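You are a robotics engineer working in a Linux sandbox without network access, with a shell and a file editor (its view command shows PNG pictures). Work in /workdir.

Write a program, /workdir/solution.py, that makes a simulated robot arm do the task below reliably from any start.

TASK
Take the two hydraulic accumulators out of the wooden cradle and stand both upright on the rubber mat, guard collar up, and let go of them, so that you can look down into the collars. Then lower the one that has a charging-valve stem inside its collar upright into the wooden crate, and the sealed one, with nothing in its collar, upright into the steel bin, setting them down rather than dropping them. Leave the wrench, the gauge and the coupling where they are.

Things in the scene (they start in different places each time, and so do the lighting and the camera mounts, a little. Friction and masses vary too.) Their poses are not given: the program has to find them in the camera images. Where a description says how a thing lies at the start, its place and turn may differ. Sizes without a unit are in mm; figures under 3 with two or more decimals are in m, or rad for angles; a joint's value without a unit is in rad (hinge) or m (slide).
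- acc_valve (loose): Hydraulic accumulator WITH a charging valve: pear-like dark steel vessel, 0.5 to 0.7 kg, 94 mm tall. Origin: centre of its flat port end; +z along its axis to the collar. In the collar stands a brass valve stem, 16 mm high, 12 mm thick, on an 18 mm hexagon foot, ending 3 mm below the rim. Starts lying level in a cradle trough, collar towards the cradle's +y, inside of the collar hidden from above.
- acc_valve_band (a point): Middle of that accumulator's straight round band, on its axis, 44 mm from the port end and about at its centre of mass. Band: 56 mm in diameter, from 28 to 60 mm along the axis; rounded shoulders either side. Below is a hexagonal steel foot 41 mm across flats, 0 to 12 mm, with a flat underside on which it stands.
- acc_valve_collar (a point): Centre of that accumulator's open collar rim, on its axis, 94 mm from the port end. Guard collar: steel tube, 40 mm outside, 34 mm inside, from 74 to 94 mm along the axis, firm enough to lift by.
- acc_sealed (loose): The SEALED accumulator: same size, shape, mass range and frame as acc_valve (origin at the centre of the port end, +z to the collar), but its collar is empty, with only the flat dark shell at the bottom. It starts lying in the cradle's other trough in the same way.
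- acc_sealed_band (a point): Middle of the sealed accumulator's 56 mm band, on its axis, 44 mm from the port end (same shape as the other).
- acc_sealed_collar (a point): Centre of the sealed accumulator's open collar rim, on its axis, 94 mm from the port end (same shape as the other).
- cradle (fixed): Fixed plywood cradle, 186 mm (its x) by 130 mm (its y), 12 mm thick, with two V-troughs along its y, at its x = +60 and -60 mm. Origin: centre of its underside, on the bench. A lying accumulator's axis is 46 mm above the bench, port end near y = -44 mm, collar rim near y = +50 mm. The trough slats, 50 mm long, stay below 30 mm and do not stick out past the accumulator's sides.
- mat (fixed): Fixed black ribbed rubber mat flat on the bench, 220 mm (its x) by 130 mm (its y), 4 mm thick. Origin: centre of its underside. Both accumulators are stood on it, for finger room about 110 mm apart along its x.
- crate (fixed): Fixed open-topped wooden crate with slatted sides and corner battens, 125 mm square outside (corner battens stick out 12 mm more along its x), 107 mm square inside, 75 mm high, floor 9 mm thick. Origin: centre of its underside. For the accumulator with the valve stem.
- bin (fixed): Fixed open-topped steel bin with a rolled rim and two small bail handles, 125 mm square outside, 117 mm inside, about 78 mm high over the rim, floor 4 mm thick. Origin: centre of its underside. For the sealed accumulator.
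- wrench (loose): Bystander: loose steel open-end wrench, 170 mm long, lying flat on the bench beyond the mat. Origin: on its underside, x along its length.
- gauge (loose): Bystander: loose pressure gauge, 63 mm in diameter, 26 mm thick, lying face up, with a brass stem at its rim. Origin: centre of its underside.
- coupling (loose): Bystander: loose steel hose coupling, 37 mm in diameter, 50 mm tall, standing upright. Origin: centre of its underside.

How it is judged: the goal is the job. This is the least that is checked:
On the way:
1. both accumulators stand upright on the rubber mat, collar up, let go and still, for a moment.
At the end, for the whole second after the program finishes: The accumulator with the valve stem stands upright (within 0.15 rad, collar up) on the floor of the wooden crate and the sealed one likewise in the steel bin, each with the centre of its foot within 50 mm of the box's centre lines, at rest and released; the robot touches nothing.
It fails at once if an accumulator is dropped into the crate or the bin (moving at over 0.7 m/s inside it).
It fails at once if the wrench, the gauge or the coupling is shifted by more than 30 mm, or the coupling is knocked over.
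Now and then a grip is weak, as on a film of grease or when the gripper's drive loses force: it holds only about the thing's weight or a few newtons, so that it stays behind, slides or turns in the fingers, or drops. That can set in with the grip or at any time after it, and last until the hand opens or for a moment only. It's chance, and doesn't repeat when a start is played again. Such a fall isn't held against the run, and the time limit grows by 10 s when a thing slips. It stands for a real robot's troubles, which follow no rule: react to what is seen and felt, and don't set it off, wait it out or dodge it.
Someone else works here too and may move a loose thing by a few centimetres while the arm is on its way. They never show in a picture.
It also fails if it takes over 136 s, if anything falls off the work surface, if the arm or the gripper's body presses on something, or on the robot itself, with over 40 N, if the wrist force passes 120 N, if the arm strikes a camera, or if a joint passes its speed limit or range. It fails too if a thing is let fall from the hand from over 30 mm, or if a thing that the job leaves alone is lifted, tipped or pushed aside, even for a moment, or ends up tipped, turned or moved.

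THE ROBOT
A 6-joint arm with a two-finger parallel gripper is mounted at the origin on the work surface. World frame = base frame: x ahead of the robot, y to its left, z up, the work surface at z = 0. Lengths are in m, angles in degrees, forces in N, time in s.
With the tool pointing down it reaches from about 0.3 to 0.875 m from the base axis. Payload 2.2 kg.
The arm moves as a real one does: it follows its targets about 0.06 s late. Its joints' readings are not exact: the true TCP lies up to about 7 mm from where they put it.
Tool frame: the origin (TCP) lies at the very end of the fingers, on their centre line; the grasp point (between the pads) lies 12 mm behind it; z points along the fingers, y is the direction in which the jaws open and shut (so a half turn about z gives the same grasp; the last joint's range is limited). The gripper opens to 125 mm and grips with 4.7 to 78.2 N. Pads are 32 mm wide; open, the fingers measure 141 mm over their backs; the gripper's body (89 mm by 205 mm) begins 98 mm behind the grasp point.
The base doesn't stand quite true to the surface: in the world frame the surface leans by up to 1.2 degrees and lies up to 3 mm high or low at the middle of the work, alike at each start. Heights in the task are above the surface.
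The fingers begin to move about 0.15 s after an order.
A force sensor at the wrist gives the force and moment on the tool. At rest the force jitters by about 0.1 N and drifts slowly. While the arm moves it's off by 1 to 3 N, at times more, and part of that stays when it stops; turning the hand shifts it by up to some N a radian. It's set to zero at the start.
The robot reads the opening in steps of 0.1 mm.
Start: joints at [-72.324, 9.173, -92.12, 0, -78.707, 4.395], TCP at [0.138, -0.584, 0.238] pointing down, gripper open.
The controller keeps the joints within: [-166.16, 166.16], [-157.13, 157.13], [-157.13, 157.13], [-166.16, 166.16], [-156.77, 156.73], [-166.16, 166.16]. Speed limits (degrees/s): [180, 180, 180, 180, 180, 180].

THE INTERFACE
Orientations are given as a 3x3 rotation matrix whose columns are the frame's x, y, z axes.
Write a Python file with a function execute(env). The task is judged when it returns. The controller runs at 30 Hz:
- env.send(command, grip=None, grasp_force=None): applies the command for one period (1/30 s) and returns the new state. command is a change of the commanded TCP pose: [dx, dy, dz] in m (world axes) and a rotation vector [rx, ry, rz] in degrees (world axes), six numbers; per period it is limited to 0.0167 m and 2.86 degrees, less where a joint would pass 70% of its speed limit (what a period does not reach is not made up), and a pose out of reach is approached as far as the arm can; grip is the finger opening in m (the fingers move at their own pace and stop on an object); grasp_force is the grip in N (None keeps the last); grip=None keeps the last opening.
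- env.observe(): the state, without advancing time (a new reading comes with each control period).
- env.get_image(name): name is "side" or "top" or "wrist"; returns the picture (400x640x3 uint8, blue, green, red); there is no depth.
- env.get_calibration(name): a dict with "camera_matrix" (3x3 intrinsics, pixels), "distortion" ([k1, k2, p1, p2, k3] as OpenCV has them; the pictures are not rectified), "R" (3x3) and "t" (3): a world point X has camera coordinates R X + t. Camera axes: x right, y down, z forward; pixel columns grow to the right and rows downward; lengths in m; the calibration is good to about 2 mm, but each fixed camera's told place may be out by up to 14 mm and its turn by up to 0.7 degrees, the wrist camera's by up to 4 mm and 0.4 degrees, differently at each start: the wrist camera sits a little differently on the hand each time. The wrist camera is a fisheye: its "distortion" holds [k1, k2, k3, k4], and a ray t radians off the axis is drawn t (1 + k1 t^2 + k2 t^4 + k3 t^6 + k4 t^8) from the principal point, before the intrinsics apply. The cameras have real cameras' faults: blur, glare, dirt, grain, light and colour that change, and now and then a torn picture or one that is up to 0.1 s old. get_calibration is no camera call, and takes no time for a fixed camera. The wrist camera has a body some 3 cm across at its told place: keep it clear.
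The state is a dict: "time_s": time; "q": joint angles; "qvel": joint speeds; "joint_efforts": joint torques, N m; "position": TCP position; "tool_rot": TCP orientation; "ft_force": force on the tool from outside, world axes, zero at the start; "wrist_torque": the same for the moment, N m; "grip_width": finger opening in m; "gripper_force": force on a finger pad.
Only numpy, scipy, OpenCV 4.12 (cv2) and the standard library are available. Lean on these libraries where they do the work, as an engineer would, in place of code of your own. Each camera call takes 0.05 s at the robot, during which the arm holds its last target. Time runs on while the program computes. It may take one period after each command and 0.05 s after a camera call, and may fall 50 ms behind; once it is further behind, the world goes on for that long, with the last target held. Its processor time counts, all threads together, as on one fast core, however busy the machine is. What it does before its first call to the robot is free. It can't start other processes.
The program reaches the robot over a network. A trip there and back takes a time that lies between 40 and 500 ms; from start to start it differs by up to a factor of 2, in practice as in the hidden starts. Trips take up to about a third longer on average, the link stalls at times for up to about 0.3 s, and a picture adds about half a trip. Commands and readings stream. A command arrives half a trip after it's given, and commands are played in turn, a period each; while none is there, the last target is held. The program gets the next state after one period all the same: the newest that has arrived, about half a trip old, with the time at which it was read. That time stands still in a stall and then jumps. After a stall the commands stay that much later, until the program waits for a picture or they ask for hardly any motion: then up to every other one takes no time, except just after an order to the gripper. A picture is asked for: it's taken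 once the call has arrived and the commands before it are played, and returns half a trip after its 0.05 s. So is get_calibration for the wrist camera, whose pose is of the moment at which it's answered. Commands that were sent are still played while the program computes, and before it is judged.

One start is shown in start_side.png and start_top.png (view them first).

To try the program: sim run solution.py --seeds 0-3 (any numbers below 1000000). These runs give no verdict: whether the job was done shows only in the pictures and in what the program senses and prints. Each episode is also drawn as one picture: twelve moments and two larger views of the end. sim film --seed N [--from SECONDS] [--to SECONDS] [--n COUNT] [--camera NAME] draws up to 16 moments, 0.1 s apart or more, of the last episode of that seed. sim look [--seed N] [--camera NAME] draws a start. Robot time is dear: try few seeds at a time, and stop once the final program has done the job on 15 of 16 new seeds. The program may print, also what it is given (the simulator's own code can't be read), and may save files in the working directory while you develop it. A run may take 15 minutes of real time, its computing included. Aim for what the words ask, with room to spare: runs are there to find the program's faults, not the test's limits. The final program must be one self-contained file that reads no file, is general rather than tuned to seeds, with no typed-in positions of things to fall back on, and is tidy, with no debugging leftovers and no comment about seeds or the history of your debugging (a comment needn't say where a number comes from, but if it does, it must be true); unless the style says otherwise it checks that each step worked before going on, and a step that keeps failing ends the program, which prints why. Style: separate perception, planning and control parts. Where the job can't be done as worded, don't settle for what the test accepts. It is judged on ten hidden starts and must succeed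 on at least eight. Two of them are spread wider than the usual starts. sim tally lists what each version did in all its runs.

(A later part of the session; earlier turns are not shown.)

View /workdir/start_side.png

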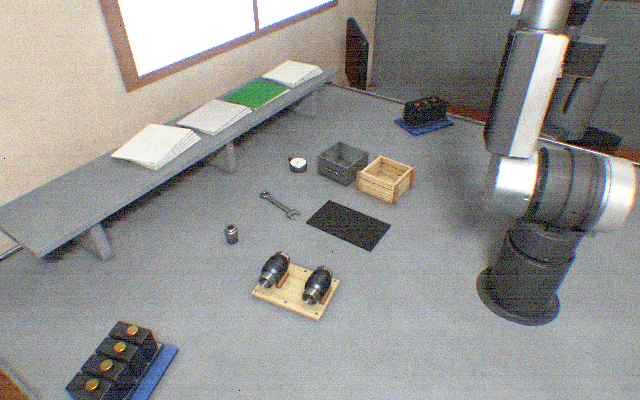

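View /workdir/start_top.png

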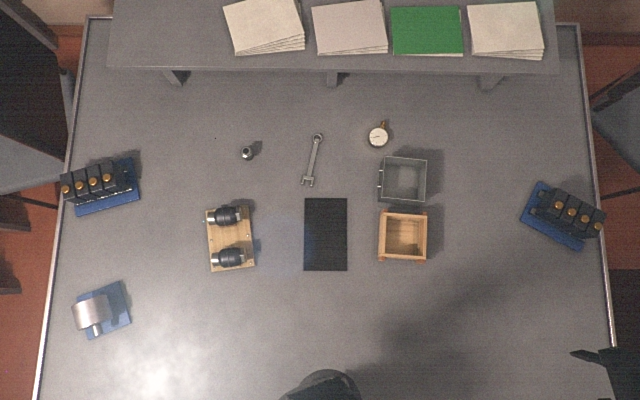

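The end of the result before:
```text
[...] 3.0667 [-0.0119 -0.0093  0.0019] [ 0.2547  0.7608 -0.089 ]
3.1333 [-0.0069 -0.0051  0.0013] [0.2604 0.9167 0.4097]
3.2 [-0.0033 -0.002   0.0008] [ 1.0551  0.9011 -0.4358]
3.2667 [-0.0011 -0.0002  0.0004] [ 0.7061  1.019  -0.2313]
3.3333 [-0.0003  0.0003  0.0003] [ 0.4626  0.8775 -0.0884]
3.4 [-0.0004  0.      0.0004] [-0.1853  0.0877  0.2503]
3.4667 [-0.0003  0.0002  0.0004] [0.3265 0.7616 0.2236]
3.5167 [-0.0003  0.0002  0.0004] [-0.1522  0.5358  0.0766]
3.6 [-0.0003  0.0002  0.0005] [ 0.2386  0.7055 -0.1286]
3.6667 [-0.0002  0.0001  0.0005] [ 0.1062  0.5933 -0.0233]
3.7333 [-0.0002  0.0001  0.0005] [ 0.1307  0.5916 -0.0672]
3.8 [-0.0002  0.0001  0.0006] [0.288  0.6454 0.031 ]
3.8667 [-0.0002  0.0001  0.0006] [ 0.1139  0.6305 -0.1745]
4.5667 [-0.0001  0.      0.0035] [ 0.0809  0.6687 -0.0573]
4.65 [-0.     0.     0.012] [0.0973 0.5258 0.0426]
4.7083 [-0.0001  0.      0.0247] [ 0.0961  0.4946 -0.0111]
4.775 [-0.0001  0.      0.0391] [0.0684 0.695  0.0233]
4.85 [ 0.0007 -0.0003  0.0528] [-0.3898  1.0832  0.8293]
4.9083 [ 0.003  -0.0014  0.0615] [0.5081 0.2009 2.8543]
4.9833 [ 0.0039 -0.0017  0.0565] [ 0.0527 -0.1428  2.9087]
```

```bash
cd /workdir; python3 -c "
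import pickle,cv2,numpy as np
L,P=pickle.load(open('data/p2_0.pkl','rb'))
I=[p[1] for p in P if p[0]=='wrist']
def z(i,x,y):
    c=i[y-60:y+60,x-60:x+60].astype(float);c=255*(c/np.percentile(c,99.5))**.7
    return cv2.resize(np.clip(c,0,255).astype('uint8'),None,fx=4,fy=4,interpolation=cv2.INTER_CUBIC)
A=[z(I[3],280,180),z(I[4],310,220),z(I[7],270,140),z(I[8],290,130),z(P[0][1],215,230),z(P[1][1],280,280),z(I[2],420,200),z(I[2],420,100)]
cv2.imwrite('m.png',np.vstack([np.hstack(A[:4]),np.hstack(A[4:])]))"
```

View /workdir/m.png

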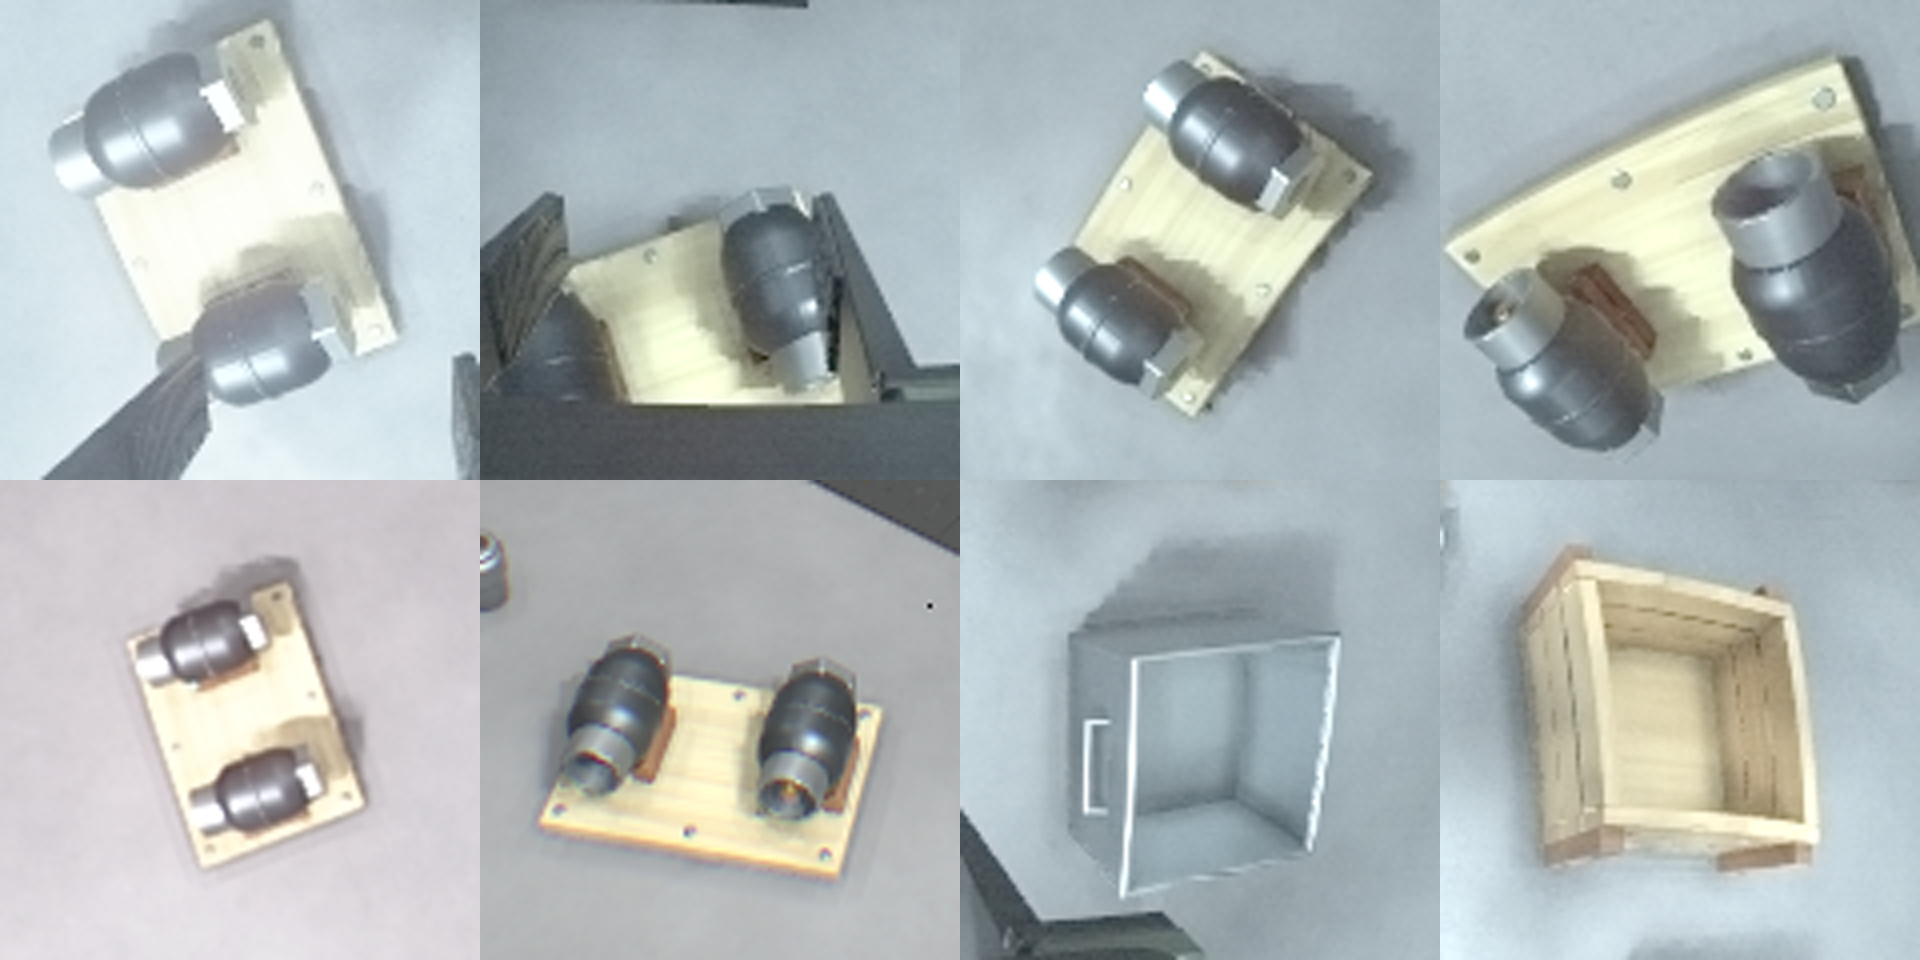

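```bash
cd /workdir; cat > dev/a_model.py <<'E'
"""Stand two hydraulic accumulators on the mat, look into their collars, and sort them.

Parts: shapes (what the things and the hand look like), perception (outlines fitted to
image edges), planning (kinematics, clearance, grasps), control (motions and guarded
contact) and the job, which ties them together. Lengths are in m and angles in rad.
"""
import itertools
from dataclasses import dataclass, field, replace

import cv2
import numpy as np
from scipy.ndimage import maximum_filter
from scipy.spatial.transform import Rotation

cv2.setNumThreads(1)
UP = np.array([0.0, 0.0, 1.0])


class Failure(Exception):
    """The job cannot go on."""


class Setback(Exception):
    """A step did not work, but may work after a new look."""


# ======================================================================== shapes

def unit(v):
    return v / np.maximum(np.linalg.norm(v, axis=-1, keepdims=True), 1e-9)


def turn(axis, angle):
    """Rotation matrices about coordinate axis 0, 1 or 2, for any array of angles."""
    i, j = (axis + 1) % 3, (axis + 2) % 3
    rot = np.zeros(np.shape(angle) + (3, 3))
    rot[..., axis, axis] = 1
    rot[..., i, i] = rot[..., j, j] = np.cos(angle)
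    rot[..., j, i] = np.sin(angle)
    rot[..., i, j] = -np.sin(angle)
    return rot


def level(heading):
    return np.array([np.cos(heading), np.sin(heading), 0.0])


def rays_blocked(points, eye, blocks):
    """Which lines from the points to the eye cross one of the blocks (centre, half size)."""
    ray = eye - points
    ray = np.where(np.abs(ray) < 1e-9, 1e-9, ray)[:, None]
    offset, half = blocks[:, 0] - points[:, None], blocks[:, 1] - 0.0005
    a, b = (offset - half) / ray, (offset + half) / ray
    enter, leave = np.minimum(a, b).max(-1), np.maximum(a, b).min(-1)
    return ((leave > np.maximum(enter, 0)) & (enter < 1)).any(-1)


def rectangle(half_x, half_y, z):
    corners = [(half_x, half_y, z), (-half_x, half_y, z), (-half_x, -half_y, z), (half_x, -half_y, z)]
    return [(corners[i - 1], corners[i]) for i in range(4)]


@dataclass(frozen=True, eq=False)
class Shape:
    """A fixed thing in its own frame: solid blocks, and edges that show in a picture."""
    name: str
    half: tuple         # half size of its footprint
    top: float          # height of its upper outline
    floor: float        # height at which an accumulator is borne
    blocks: np.ndarray
    edges: list
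    wooden: bool


def plate(name, half, top, wooden, extra=()):
    blocks = np.array([((0, 0, top / 2), (*half, top / 2)), *extra])
    return Shape(name, half, top, top, blocks, rectangle(*half, top), wooden)


def open_box(name, inner, top, floor, wooden):
    outer = 0.0625
    middle, wall = (outer + inner) / 2, (outer - inner) / 2
    blocks = [((0, 0, floor / 2), (outer, outer, floor / 2))]
    for side in (-middle, middle):
        blocks += [((side, 0, top / 2), (wall, outer, top / 2)), ((0, side, top / 2), (outer, wall, top / 2))]
    edges = (rectangle(outer, outer, top) + rectangle(inner, inner, top)
             + rectangle(outer, outer, 0) + rectangle(inner, inner, floor))
    return Shape(name, (outer, outer), top, floor, np.array(blocks), edges, wooden)


TROUGH_X, TROUGH_HEIGHT = 0.060, 0.046
CRADLE = plate("cradle", (0.093, 0.065), 0.012, True,
               [((x, 0, 0.015), (0.026, 0.025, 0.015)) for x in (-TROUGH_X, TROUGH_X)])
MAT = plate("mat", (0.110, 0.065), 0.004, False)
CRATE = open_box("crate", 0.0535, 0.075, 0.009, True)
BIN = open_box("bin", 0.0585, 0.077, 0.004, False)


@dataclass(eq=False)
class Fixture:
    """A fixed thing at its place: `centre` is the middle of its underside."""
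    shape: Shape
    centre: np.ndarray
    yaw: float
    score: float = 0.0

    def local(self, points):
        return (points - self.centre) @ turn(2, self.yaw)

    def world(self, points):
        return np.asarray(points) @ turn(2, self.yaw).T + self.centre

    def covers(self, points, margin=0.0):
        return (np.abs(self.local(points)[..., :2]) < np.add(self.shape.half, margin)).all(-1)

    def hides(self, points, eye):
        return rays_blocked(self.local(points), self.local(eye), self.shape.blocks)

    def distance(self, points):
        beyond = np.abs(self.local(points)[..., None, :] - self.shape.blocks[:, 0]) - self.shape.blocks[:, 1]
        return (np.linalg.norm(np.maximum(beyond, 0), axis=-1) + np.minimum(beyond.max(-1), 0)).min(-1)

    def outline(self, eye):
        """Points on the edges seen from the eye, and the edges' directions there."""
        ends = self.world(self.shape.edges)
        along = ends[:, 1] - ends[:, 0]
        steps = np.linspace(0.06, 0.94, 14 if len(ends) > 4 else 28)
        points = (ends[:, None, 0] + steps[:, None] * along[:, None]).reshape(-1, 3)
        seen = ~self.hides(points, eye)
        return points[seen], np.repeat(unit(along), len(steps), axis=0)[seen]

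    def moved(self, shift, spin):
        return replace(self, centre=self.centre + shift, yaw=self.yaw + spin[2])


# The accumulator, measured along its axis from the middle of the band.
FOOT, BODY_START, BODY_END, RIM = -0.044, -0.032, 0.030, 0.050
BAND_RADIUS, COLLAR_RADIUS, BORE_RADIUS, FOOT_RADIUS = 0.028, 0.020, 0.017, 0.022
PROFILE = np.array([(FOOT, FOOT_RADIUS), (BODY_START, FOOT_RADIUS), (-0.027, 0.0240), (-0.022, 0.0265),
                    (-0.016, BAND_RADIUS), (0.016, BAND_RADIUS), (0.021, 0.0267), (0.026, 0.0238),
                    (BODY_END, COLLAR_RADIUS), (RIM, COLLAR_RADIUS)])


def radius_at(station):
    return np.interp(station, *PROFILE.T)


@dataclass(eq=False)
class Vessel:
    """An accumulator: `centre` is the middle of its band, `axis` points to its collar."""
    centre: np.ndarray
    axis: np.ndarray
    score: float = 0.0

    @property
    def upright(self):
        return self.axis[2] > np.cos(0.3)

    def at(self, station):
        return self.centre + np.multiply.outer(station, self.axis)

    def distance(self, points):
        station = (points - self.centre) @ self.axis
        radial = np.linalg.norm(points - self.at(station), axis=-1) - radius_at(station)
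        axial = np.maximum(FOOT - station, station - RIM)
        return np.hypot(np.maximum(radial, 0), np.maximum(axial, 0)) + np.minimum(np.maximum(radial, axial), 0)

    def hides(self, points, eye):
        reach = np.array([0.003, 0.008, 0.015, 0.025, 0.04, 0.06, 0.08, 0.11])[:, None, None]
        return (self.distance(points + reach * unit(eye - points)) < -0.0007).any(0)

    def outline(self, eye):
        """Points on the silhouette and on the rings seen from the eye, and their directions."""
        across = unit(np.cross(self.axis, eye - self.centre + 1e-6))
        facing = np.cross(across, self.axis)
        height, offset = (eye - self.centre) @ self.axis, max((eye - self.centre) @ facing, 1e-6)

        def radial(angle):
            return np.outer(np.cos(angle), facing) + np.outer(np.sin(angle), across)

        station = np.linspace(FOOT + 0.002, RIM - 0.002, 24)
        radius = radius_at(station)
        slope = (radius_at(station + 0.001) - radius_at(station - 0.001)) / 0.002
        cosine = (radius + slope * (height - station)) / offset
        grazed = np.tile(np.abs(cosine) < 1, 2)
        angle = np.arccos(np.clip(cosine, -1, 1))
        out = radial(np.r_[angle, -angle])
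        normal = out - np.tile(slope, 2)[:, None] * self.axis
        side = self.at(np.tile(station, 2)) + np.tile(radius, 2)[:, None] * out
        points, directions = [side[grazed]], [unit(np.cross(normal, eye - side))[grazed]]

        angle = np.linspace(-np.pi, np.pi, 28, endpoint=False)
        out = radial(angle)
        rings = [(RIM, COLLAR_RADIUS), (RIM, BORE_RADIUS), (BODY_END, COLLAR_RADIUS),
                 (BODY_START, FOOT_RADIUS), (FOOT, FOOT_RADIUS)]
        for station, radius in rings:
            points.append(self.at(station) + radius * out)
            directions.append(np.cross(self.axis, out))
        if abs(height) > 2 * offset:
            # Seen end-on, the silhouette is the edge of the band nearest to the eye.
            ring = self.at(np.sign(height) * 0.016) + BAND_RADIUS * out
            points.append(ring)
            directions.append(np.cross(self.axis, out))
        points, directions = np.vstack(points), np.vstack(directions)
        seen = ~self.hides(points, eye)
        return points[seen], directions[seen]

    def moved(self, shift, spin):
        return replace(self, centre=self.centre + shift, axis=Rotation.from_rotvec(spin).apply(self.axis))


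# The hand, in the tool frame.
PAD_DEPTH, PAD_HALF_WIDTH, FINGER_THICKNESS, FINGER_LENGTH = 0.012, 0.016, 0.008, 0.110
BODY_HALF = (0.0445, 0.1025)


def finger_blocks(opening, margin=0.0):
    half = np.array([PAD_HALF_WIDTH, FINGER_THICKNESS / 2, FINGER_LENGTH / 2]) + margin
    return np.array([((0, side * (opening + FINGER_THICKNESS) / 2, -FINGER_LENGTH / 2), half) for side in (-1, 1)])

E
cat > dev/b_perc.py <<'E'

# ==================================================================== perception

# The part of the wrist picture that the gripper's body fills, in pixels.
BODY_IN_PICTURE = np.array([(60, 400), (65, 330), (172, 238), (245, 252), (370, 252), (425, 238), (540, 385), (540, 400)])
COARSE, MEDIUM, FINE = 3.0, 1.5, 0.6     # blur of the edge field, in pixels


def sample(image, pixels):
    """Bilinear lookup at an array of pixels; zero outside the picture."""
    grid = np.ascontiguousarray(pixels, np.float32).reshape(-1, pixels.shape[-2], 2)
    parts = [cv2.remap(image, grid[i:i + 30000], None, cv2.INTER_LINEAR) for i in range(0, len(grid), 30000)]
    return np.concatenate(parts).reshape(pixels.shape[:-1] + image.shape[2:])


class View:
    """One picture with its camera model. `hand` is (position, rotation, opening) for the wrist camera."""

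    def __init__(self, image, calibration, hand=None):
        self.image, self.hand = image, hand
        self.matrix = np.asarray(calibration["camera_matrix"], float)
        self.distortion = [float(k) for k in calibration["distortion"]]
        self.rot = np.asarray(calibration["R"], float)
        self.eye = -self.rot.T @ np.asarray(calibration["t"], float)

        smooth = cv2.GaussianBlur(image.astype(np.float32), (0, 0), 0.7)
        self.colour = np.log(smooth + 0.2 * np.median(smooth[50:250, 160:480]) + 3)
        self.light = self.colour @ np.float32([0.25, 0.5, 0.25])
        self.warmth = cv2.GaussianBlur(self.colour @ np.float32([-1, 0.3, 0.7]), (0, 0), 0.8)
        self.warmth -= np.median(self.warmth[50:250, 160:480])
        self._fields = {0: self._edge_field()}

    def _edge_field(self):
        """Edge direction as a doubled-angle vector, of a length that hardly depends on contrast."""
        energy, doubled = 0, 0
        for channel in (self.light, 0.6 * self.warmth):
            gx, gy = cv2.Scharr(channel, -1, 1, 0) / 32, cv2.Scharr(channel, -1, 0, 1) / 32
            energy = energy + gx * gx + gy * gy
            doubled = doubled + cv2.merge([gx * gx - gy * gy, 2 * gx * gy])
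        noise = 6 * np.median(energy[50:250, 160:480]) + 0.012 ** 2
        edges = doubled / (0.4 * energy + 0.8 * cv2.GaussianBlur(energy, (0, 0), 2) + noise)[..., None]
        if self.hand:
            cv2.fillPoly(edges, [BODY_IN_PICTURE], (0, 0))
        return edges

    def edges(self, blur):
        if blur not in self._fields:
            self._fields[blur] = cv2.GaussianBlur(self._fields[0], (0, 0), blur)
        return self._fields[blur]

    def project(self, points):
        flat = (np.reshape(points, (-1, 3)) - self.eye).astype(np.float32)
        x, y, z = self.rot.astype(np.float32) @ flat.T
        if self.hand:
            k1, k2, k3, k4 = self.distortion
            off_axis = np.sqrt(x * x + y * y) + 1e-9
            angle = np.arctan2(off_axis, z)
            a2 = angle * angle
            scale = angle * (1 + a2 * (k1 + a2 * (k2 + a2 * (k3 + a2 * k4)))) / off_axis
            u, v = x * scale, y * scale
        else:
            k1, k2, p1, p2, k3 = self.distortion
            x, y = x / z, y / z
            r2 = np.minimum(x * x + y * y, 1.5)
            scale = 1 + r2 * (k1 + r2 * (k2 + r2 * k3))
            u = x * scale + 2 * p1 * x * y + p2 * (r2 + 2 * x * x)
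            v = y * scale + 2 * p2 * x * y + p1 * (r2 + 2 * y * y)
        (fx, _, cx), (_, fy, cy), _ = self.matrix.tolist()
        return np.stack([fx * u + cx, fy * v + cy], -1).reshape(np.shape(points)[:-1] + (2,))

    def behind_hand(self, points):
        if not self.hand:
            return np.zeros(len(points), bool)
        position, rot, opening = self.hand
        return rays_blocked((points - position) @ rot, (self.eye - position) @ rot, finger_blocks(opening, 0.002))

    def outline(self, thing, others=()):
        """The visible outline of a thing: points, their directions and the count before hiding."""
        points, directions = thing.outline(self.eye)
        hidden = self.behind_hand(points)
        for other in others:
            hidden |= other.hides(points, self.eye)
        return points[~hidden], directions[~hidden], max((~hidden).sum(), 0.7 * len(points), 1)

    def wanted_edges(self, points, directions):
        """Pixels of outline points, and the doubled-angle edge direction expected at each."""
        pixels = self.project(points)
        along = self.project(points + 0.002 * directions) - pixels
        x, y = along[..., 0], along[..., 1]
        return pixels, np.stack([y * y - x * x, -2 * x * y], -1) / (x * x + y * y + 1e-9)[..., None]

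    def match(self, outline, centre, changes, blur):
        """How well the outline lies on edges after each change (shift, then spin about `centre`)."""
        points, directions, count = outline
        if not len(points):
            return np.zeros(len(changes))
        spins = Rotation.from_rotvec(changes[:, 3:]).as_matrix().transpose(0, 2, 1)
        moved = (points - centre) @ spins + (centre + changes[:, None, :3])
        pixels, wanted = self.wanted_edges(moved, directions @ spins)
        return (sample(self.edges(blur), pixels) * wanted).sum((1, 2)) / count

    def match_shifts(self, outline, centre, shifts, blur):
        """A quick `match` for many shifts, which slides the outline in the picture unchanged."""
        points, directions, count = outline
        if not len(points):
            return np.zeros(len(shifts))
        pixels, wanted = self.wanted_edges(points, directions)
        slide = self.project(centre + shifts) - self.project(centre)
        found = sample(self.edges(blur), pixels + slide[:, None])
        return found.reshape(len(shifts), -1) @ wanted.ravel() / count


def freedoms(x=0.0, y=0.0, z=0.0, roll=0.0, pitch=0.0, yaw=0.0):
    """Directions in which a fit may change a pose, each scaled by its uncertainty."""
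    spread = np.array([x, y, z, roll, pitch, yaw])
    return np.diag(spread)[spread > 0]


def refine(thing, views, free, others=(), blurs=(MEDIUM, FINE), tries=60):
    """Fit a thing's pose to the edges in the views, by the cross-entropy method."""
    rng = np.random.default_rng(0)
    drift, spread = np.zeros(len(free)), np.eye(len(free))
    for blur in blurs:
        outlines = [view.outline(thing, others) for view in views]
        mean = np.zeros(len(free))
        for _ in range(4):
            steps = rng.standard_normal((tries // 2, len(free))) @ np.linalg.cholesky(spread).T
            steps = mean + np.vstack([0 * steps[:1], steps, -steps])
            scores = np.mean([view.match(outline, thing.centre, steps @ free, blur)
                              for view, outline in zip(views, outlines)], axis=0)
            best = np.argsort(0.002 * ((drift + steps) ** 2).sum(1) - scores)[:tries // 6]
            spread = 0.3 * spread + 0.7 * np.atleast_2d(np.cov(steps[best].T)) + 1e-4 * np.eye(len(free))
            mean = steps[best].mean(0)
        drift += mean
        thing = thing.moved(*np.split(mean @ free, 2))
        spread = 2 * spread + 0.01 * np.eye(len(free))
    thing.score = float(np.mean([view.match(view.outline(thing, others), thing.centre, np.zeros((1, 6)), FINE)
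                                 for view in views]))
    return thing


def square_grid(reach, step):
    line = np.arange(-round(reach / step), round(reach / step) + 1) * step
    return np.array([(x, y, 0.0) for x in line for y in line])


def slide_onto_edges(thing, view, reach, others=(), blur=MEDIUM):
    """The thing, shifted level by up to `reach` to where its outline matches best."""
    shifts = square_grid(reach, 0.003)
    scores = view.match_shifts(view.outline(thing, others), thing.centre, shifts, blur)
    return replace(thing, centre=thing.centre + shifts[scores.argmax()], score=float(scores.max()))


CELL = 0.004
BENCH_GRID = np.stack(np.meshgrid(np.arange(0.1, 0.98, CELL), np.arange(-0.7, 0.7, CELL), 0.0, indexing="ij"), -1)[:, :, 0]
REACH = (0.28, 0.86)


def in_reach(points):
    distance = np.hypot(points[..., 0], points[..., 1])
    return (distance > REACH[0]) & (distance < REACH[1])


def fixture_candidates(view, shape, count=4):
    """Places where the shape's upper rectangle shows, from a search over the whole bench."""
    pixels = view.project(BENCH_GRID + shape.top * UP)
    found = sample(view.edges(1.0), pixels)
    yaws = np.arange(0, np.pi / (2 if shape.half[0] == shape.half[1] else 1), np.pi / 36)
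    steps = np.stack(np.gradient(pixels, axis=(0, 1)), -1)

    def support(yaw):
        """Edge strength along the direction `yaw`, summed along one side's length."""
        x, y = np.moveaxis(steps @ level(yaw)[:2].astype(np.float32), -1, 0)
        return (found[..., 0] * (y * y - x * x) - 2 * found[..., 1] * x * y) / (x * x + y * y + 1e-9)

    def pair_of_sides(yaw, half_length, half_gap):
        kernel = np.zeros((71, 71), np.float32)
        for side in (-half_gap, half_gap):
            ends = [35 + (end * level(yaw) + side * level(yaw + np.pi / 2))[1::-1] / CELL for end in (-half_length, half_length)]
            cv2.line(kernel, *(tuple(int(v) for v in np.round(16 * end)) for end in ends), 1.0, shift=4)
        return np.maximum(cv2.filter2D(support(yaw), -1, kernel / kernel.sum()), 0)

    half = np.subtract(shape.half, 0.003 if shape.top > 0.05 else 0)
    scores = np.array([np.sqrt(pair_of_sides(yaw, *half) * pair_of_sides(yaw + np.pi / 2, *half[::-1])) for yaw in yaws])
    best = scores.max(0) * in_reach(BENCH_GRID)
    peaks = np.argwhere((best == maximum_filter(best, 15)) & (best > 0))
    peaks = sorted(map(tuple, peaks), key=lambda cell: -best[cell])[:count]
    return [Fixture(shape, BENCH_GRID[i, j].copy(), yaws[scores[:, i, j].argmax()], float(best[i, j])) for i, j in peaks]


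def material_match(fixture, view):
    """From -1 to 1: whether the fixture's middle has the colour of wood, rubber or steel, as it should."""
    patch = square_grid(0.05, 0.01) * (0.4 if fixture.shape is CRADLE else 1, 1, 1) + fixture.shape.top * UP
    pixels = view.project(fixture.world(patch))
    wood = np.clip(np.percentile(sample(view.warmth, pixels), 70) / 0.08 - 1, -1, 1)
    around = view.project(fixture.world(np.array(rectangle(*np.add(fixture.shape.half, 0.02), 0))[:, 0]))
    darkness = np.median(sample(view.light, around)) - np.median(sample(view.light, pixels))
    rubber = np.clip(darkness / 0.25 - 1, -1, 1)
    return wood if fixture.shape.wooden else min(rubber, -wood) if fixture.shape is MAT else -wood
E
cat > dev/viz.py <<'E'
import cv2,numpy as np
def crop(view,things,half=50,z=4,others=(),gamma=.7):
    c=view.project(things[0].centre);x,y=int(c[0])-half,int(c[1])-half
    im=cv2.warpAffine(view.image,np.array([[z,0,-x*z],[0,z,-y*z]],float),(2*half*z,2*half*z),flags=cv2.INTER_CUBIC).astype(float)
    im=np.clip(255*(im/max(np.percentile(im,99.5),1))**gamma,0,255).astype('uint8')
    for t in things:
        for p in view.project(view.outline(t,others)[0]):
            cv2.circle(im,(int(round((p[0]-x)*z)),int(round((p[1]-y)*z))),1,(0,0,255),-1)
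    cv2.putText(im,'%.2f'%things[0].score,(3,15),0,.5,(0,255,0),1)
    return im
def full(view,things):
    im=view.image.copy()
    for t in things:
        for p in view.project(view.outline(t)[0]):cv2.circle(im,(int(round(p[0])),int(round(p[1]))),0,(0,0,255),-1)
        c=view.project(t.centre);cv2.putText(im,(t.shape.name if hasattr(t,'shape') else '')+'%.2f'%t.score,(int(c[0])-20,int(c[1])),0,.35,(0,255,0),1)
    return im
def sheet(I,n,fn='/workdir/m.png'):
    I=list(I)
    while len(I)%n:I.append(0*I[0])
    cv2.imwrite(fn,np.vstack([np.hstack(I[i:i+n]) for i in range(0,len(I),n)]))
E
cat > dev/t1.py <<'E'
exec(open('dev/a_model.py').read()+open('dev/b_perc.py').read())
import pickle,time,sys
sys.path.insert(0,'dev');from viz import *
np.set_printoptions(precision=4,suppress=True,linewidth=160)
L,P=pickle.load(open('data/p2_0.pkl','rb'))
t=time.time()
V=[View(im,c,(s['position'],s['tool_rot'],s['grip_width']) if n=='wrist' else None) for n,im,c,s in P]
print((time.time()-t)/len(V))
W=[v for v in V if v.hand]
out=[];F={}
for v in (V[0],W[2]):
  for sh in (CRADLE,MAT,CRATE,BIN):
    t=time.time();C=fixture_candidates(v,sh);print(sh.name,time.time()-t)
    for c in C:print('  ',c.centre,c.yaw,round(c.score,2),material_match(c,v))
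    F[sh.name]=max(C,key=lambda c:c.score+.2*material_match(c,v))
for n,f in F.items():
    for i in {'cradle':[2,3,7,8],'mat':[1,2,3,5],'crate':[0,1,2,5],'bin':[0,1,2,5]}[n]:
        t=time.time();g=refine(f,[W[i]],freedoms(.005,.005,.005,yaw=.04),blurs=(MEDIUM,FINE,FINE));print(n,i,g.centre,g.yaw,g.score,time.time()-t)
        out.append(crop(W[i],[g],66,3))
    F[n]=g
cr=F['cradle']
for i in (3,4,7,8):
  for sx in(-1,1):
    for sg in(1,-1):
        a=Vessel(cr.world([sx*.06,0,.046]),sg*level(cr.yaw+np.pi/2))
        a=slide_onto_edges(a,W[i],.012)
        a=refine(a,[W[i]],freedoms(.003,.003,.002,yaw=.03));print(i,sx,sg,a.centre,cr.local(a.centre),a.axis,a.score)
        if sg==1:out.append(crop(W[i],[a],33,6))
sheet(out[:16],4);sheet(out[16:],4,'m2.png')
E
python3 dev/t1.py
```

View /workdir/m.png

View /workdir/m2.png

```text
0.01623807233922622
cradle 0.6079378128051758
   [0.5   0.048 0.   ] 3.0543261909900767 0.66 -1.0
   [0.492 0.364 0.   ] 0.3490658503988659 0.6 0.71574223
   [ 0.672 -0.236  0.   ] 1.5707963267948966 0.51 1.0
   [0.268 0.676 0.   ] 0.3490658503988659 0.38 -1.0
mat 0.5725934505462646
   [0.516 0.048 0.   ] 3.0543261909900767 0.84 0.9854466
   [0.5   0.368 0.   ] 0.3490658503988659 0.45 -1.0
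   [ 0.656 -0.232  0.   ] 0.0 0.37 -1.0
   [ 0.48  -0.244  0.   ] 0.08726646259971647 0.37 -0.83696747
crate 0.2788865566253662
   [ 0.656 -0.212  0.   ] 0.08726646259971647 0.68 1.0
   [0.548 0.044 0.   ] 1.48352986419518 0.61 -0.97423553
   [0.464 0.048 0.   ] 1.48352986419518 0.61 -1.0
   [0.456 0.336 0.   ] 0.3490658503988659 0.51 1.0
bin 0.2760446071624756
   [ 0.652 -0.212  0.   ] 0.08726646259971647 0.68 -1.0
   [0.548 0.044 0.   ] 1.48352986419518 0.61 0.97435856
   [0.464 0.048 0.   ] 1.48352986419518 0.6 1.0
   [0.456 0.336 0.   ] 0.3490658503988659 0.52 -1.0
cradle 0.575533390045166
   [0.508 0.032 0.   ] 3.0543261909900767 0.6 -1.0
   [ 0.688 -0.244  0.   ] 1.658062789394613 0.46 1.0
   [0.52  0.388 0.   ] 1.9198621771937625 0.4 0.9095937
   [0.464 0.364 0.   ] 1.9198621771937625 0.39 0.90287423
mat 0.5789690017700195
   [0.52  0.032 0.   ] 3.0543261909900767 0.75 0.80846024
   [ 0.56  -0.016  0.   ] 1.48352986419518 0.38 0.9587136
   [0.568 0.076 0.   ] 1.48352986419518 0.35 1.0
   [ 0.664 -0.28   0.   ] 0.17453292519943295 0.35 -1.0
crate 0.3028733730316162
   [ 0.656 -0.216  0.   ] 0.08726646259971647 0.58 1.0
   [ 0.44 -0.24  0.  ] 0.08726646259971647 0.58 -1.0
   [ 0.34 -0.7   0.  ] 0.5235987755982988 0.53 -1.0
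   [ 0.22  -0.696  0.   ] 0.3490658503988659 0.5 0.3685615
bin 0.29502058029174805
   [ 0.44  -0.236  0.   ] 0.08726646259971647 0.58 1.0
   [ 0.656 -0.216  0.   ] 0.08726646259971647 0.57 -1.0
   [ 0.34 -0.7   0.  ] 0.5235987755982988 0.52 1.0
   [ 0.22 -0.7   0.  ] 0.3490658503988659 0.48 -0.4374076
cradle 2 [ 0.6844 -0.2446  0.0071] 1.6527514267412249 0.7135105325718119 0.011386871337890625
cradle 3 [ 0.6762 -0.2348  0.0045] 1.7572663535506796 0.4204733492148043 0.011135101318359375
cradle 7 [ 0.688 -0.244 -0.   ] 1.6580390072438453 -4.289900762343696e-09 0.010099172592163086
cradle 8 [ 0.6838 -0.2432 -0.0004] 1.795558730241769 0.3259137272834778 0.008890151977539062
mat 1 [ 0.5178  0.0327 -0.0032] 3.075439621620024 1.188444001334054 0.011189937591552734
mat 2 [ 0.5204  0.0339 -0.0058] 3.0708203629328072 1.194645609174456 0.009390830993652344
mat 3 [ 0.5233  0.0339 -0.0053] 3.0686583035723265 1.1818789073399134 0.00894927978515625
mat 5 [ 0.5199  0.034  -0.0063] 3.071851929520282 1.2012300844545718 0.011534929275512695
crate 0 [ 0.6584 -0.2176 -0.0031] 0.07667328304261026 0.7186230413928003 0.014417409896850586
crate 1 [ 0.6571 -0.2189 -0.0023] 0.0747444221992928 0.8088512668361911 0.011586189270019531
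crate 2 [ 0.6595 -0.2197 -0.0024] 0.07415591629530954 0.7799779287776591 0.010745525360107422
crate 5 [ 0.659  -0.2197 -0.0029] 0.07539853989689578 0.7730170777125388 0.011251688003540039
bin 0 [ 0.4363 -0.2419 -0.0009] 0.12590280814542132 0.5547538346159244 0.010500669479370117
bin 1 [ 0.4352 -0.2421 -0.0011] 0.12556239495487867 0.5579266489287953 0.010246992111206055
bin 2 [ 0.4361 -0.244  -0.0083] 0.11834260931626944 0.6556028757036102 0.010080575942993164
bin 5 [ 0.4354 -0.2443 -0.0093] 0.11108506866670667 0.6425778880622817 0.011385917663574219
3 -1 1 [ 0.6866 -0.2829  0.0398] [-0.0394  0.0062  0.0402] [-0.9804 -0.1972  0.    ] 0.22762168934142668
3 -1 -1 [ 0.6738 -0.2891  0.0424] [-0.0425  0.02    0.0428] [0.9709 0.2394 0.    ] 0.2579101148501847
3 1 1 [ 0.6579 -0.2017  0.0531] [0.0462 0.016  0.0535] [-0.9861 -0.1664  0.    ] 0.20017249911439186
3 1 -1 [ 0.6678 -0.1642  0.04  ] [ 0.0806 -0.002   0.0404] [0.9517 0.307  0.    ] 0.2517480621337891
4 -1 1 [ 0.6806 -0.2891  0.0436] [-0.044   0.0133  0.044 ] [-0.9908 -0.135   0.    ] 0.2817170136894276
4 -1 -1 [ 0.6778 -0.2934  0.0431] [-0.0476  0.0171  0.0435] [0.9906 0.1368 0.    ] 0.29168081974637683
4 1 1 [ 0.6514 -0.169   0.0398] [0.0795 0.015  0.0402] [-0.9708 -0.2398  0.    ] 0.32646700291851766
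4 1 -1 [ 0.6828 -0.1644  0.0393] [ 0.0771 -0.0166  0.0397] [0.9789 0.2043 0.    ] 0.22347032851067142
7 -1 1 [ 0.6852 -0.3136  0.0456] [-0.069   0.0144  0.046 ] [-0.9749 -0.2228  0.    ] 0.0
7 -1 -1 [ 0.6852 -0.3136  0.0456] [-0.069   0.0144  0.046 ] [0.9749 0.2228 0.    ] 0.0
7 1 1 [ 0.6585 -0.1967  0.0456] [0.051  0.0144 0.046 ] [-0.9749 -0.2228  0.    ] 0.0
7 1 -1 [ 0.6825 -0.1727  0.0456] [ 0.069  -0.0144  0.046 ] [0.9749 0.2228 0.    ] 0.0
8 -1 1 [ 0.6801 -0.3153  0.0465] [-0.0695  0.0197  0.0469] [-0.9776 -0.2106  0.    ] 0.008494068868458271
8 -1 -1 [ 0.7131 -0.2862  0.0402] [-0.0484 -0.0189  0.0406] [0.9701 0.2426 0.    ] 0.266133576631546
8 1 1 [ 0.6853 -0.1685  0.0399] [ 0.0725 -0.0181  0.0403] [-0.9684 -0.2493  0.    ] 0.38704851269721985
8 1 -1 [ 0.6811 -0.1698  0.0415] [ 0.0722 -0.0137  0.0419] [0.9673 0.2535 0.    ] 0.4431261420249939
```

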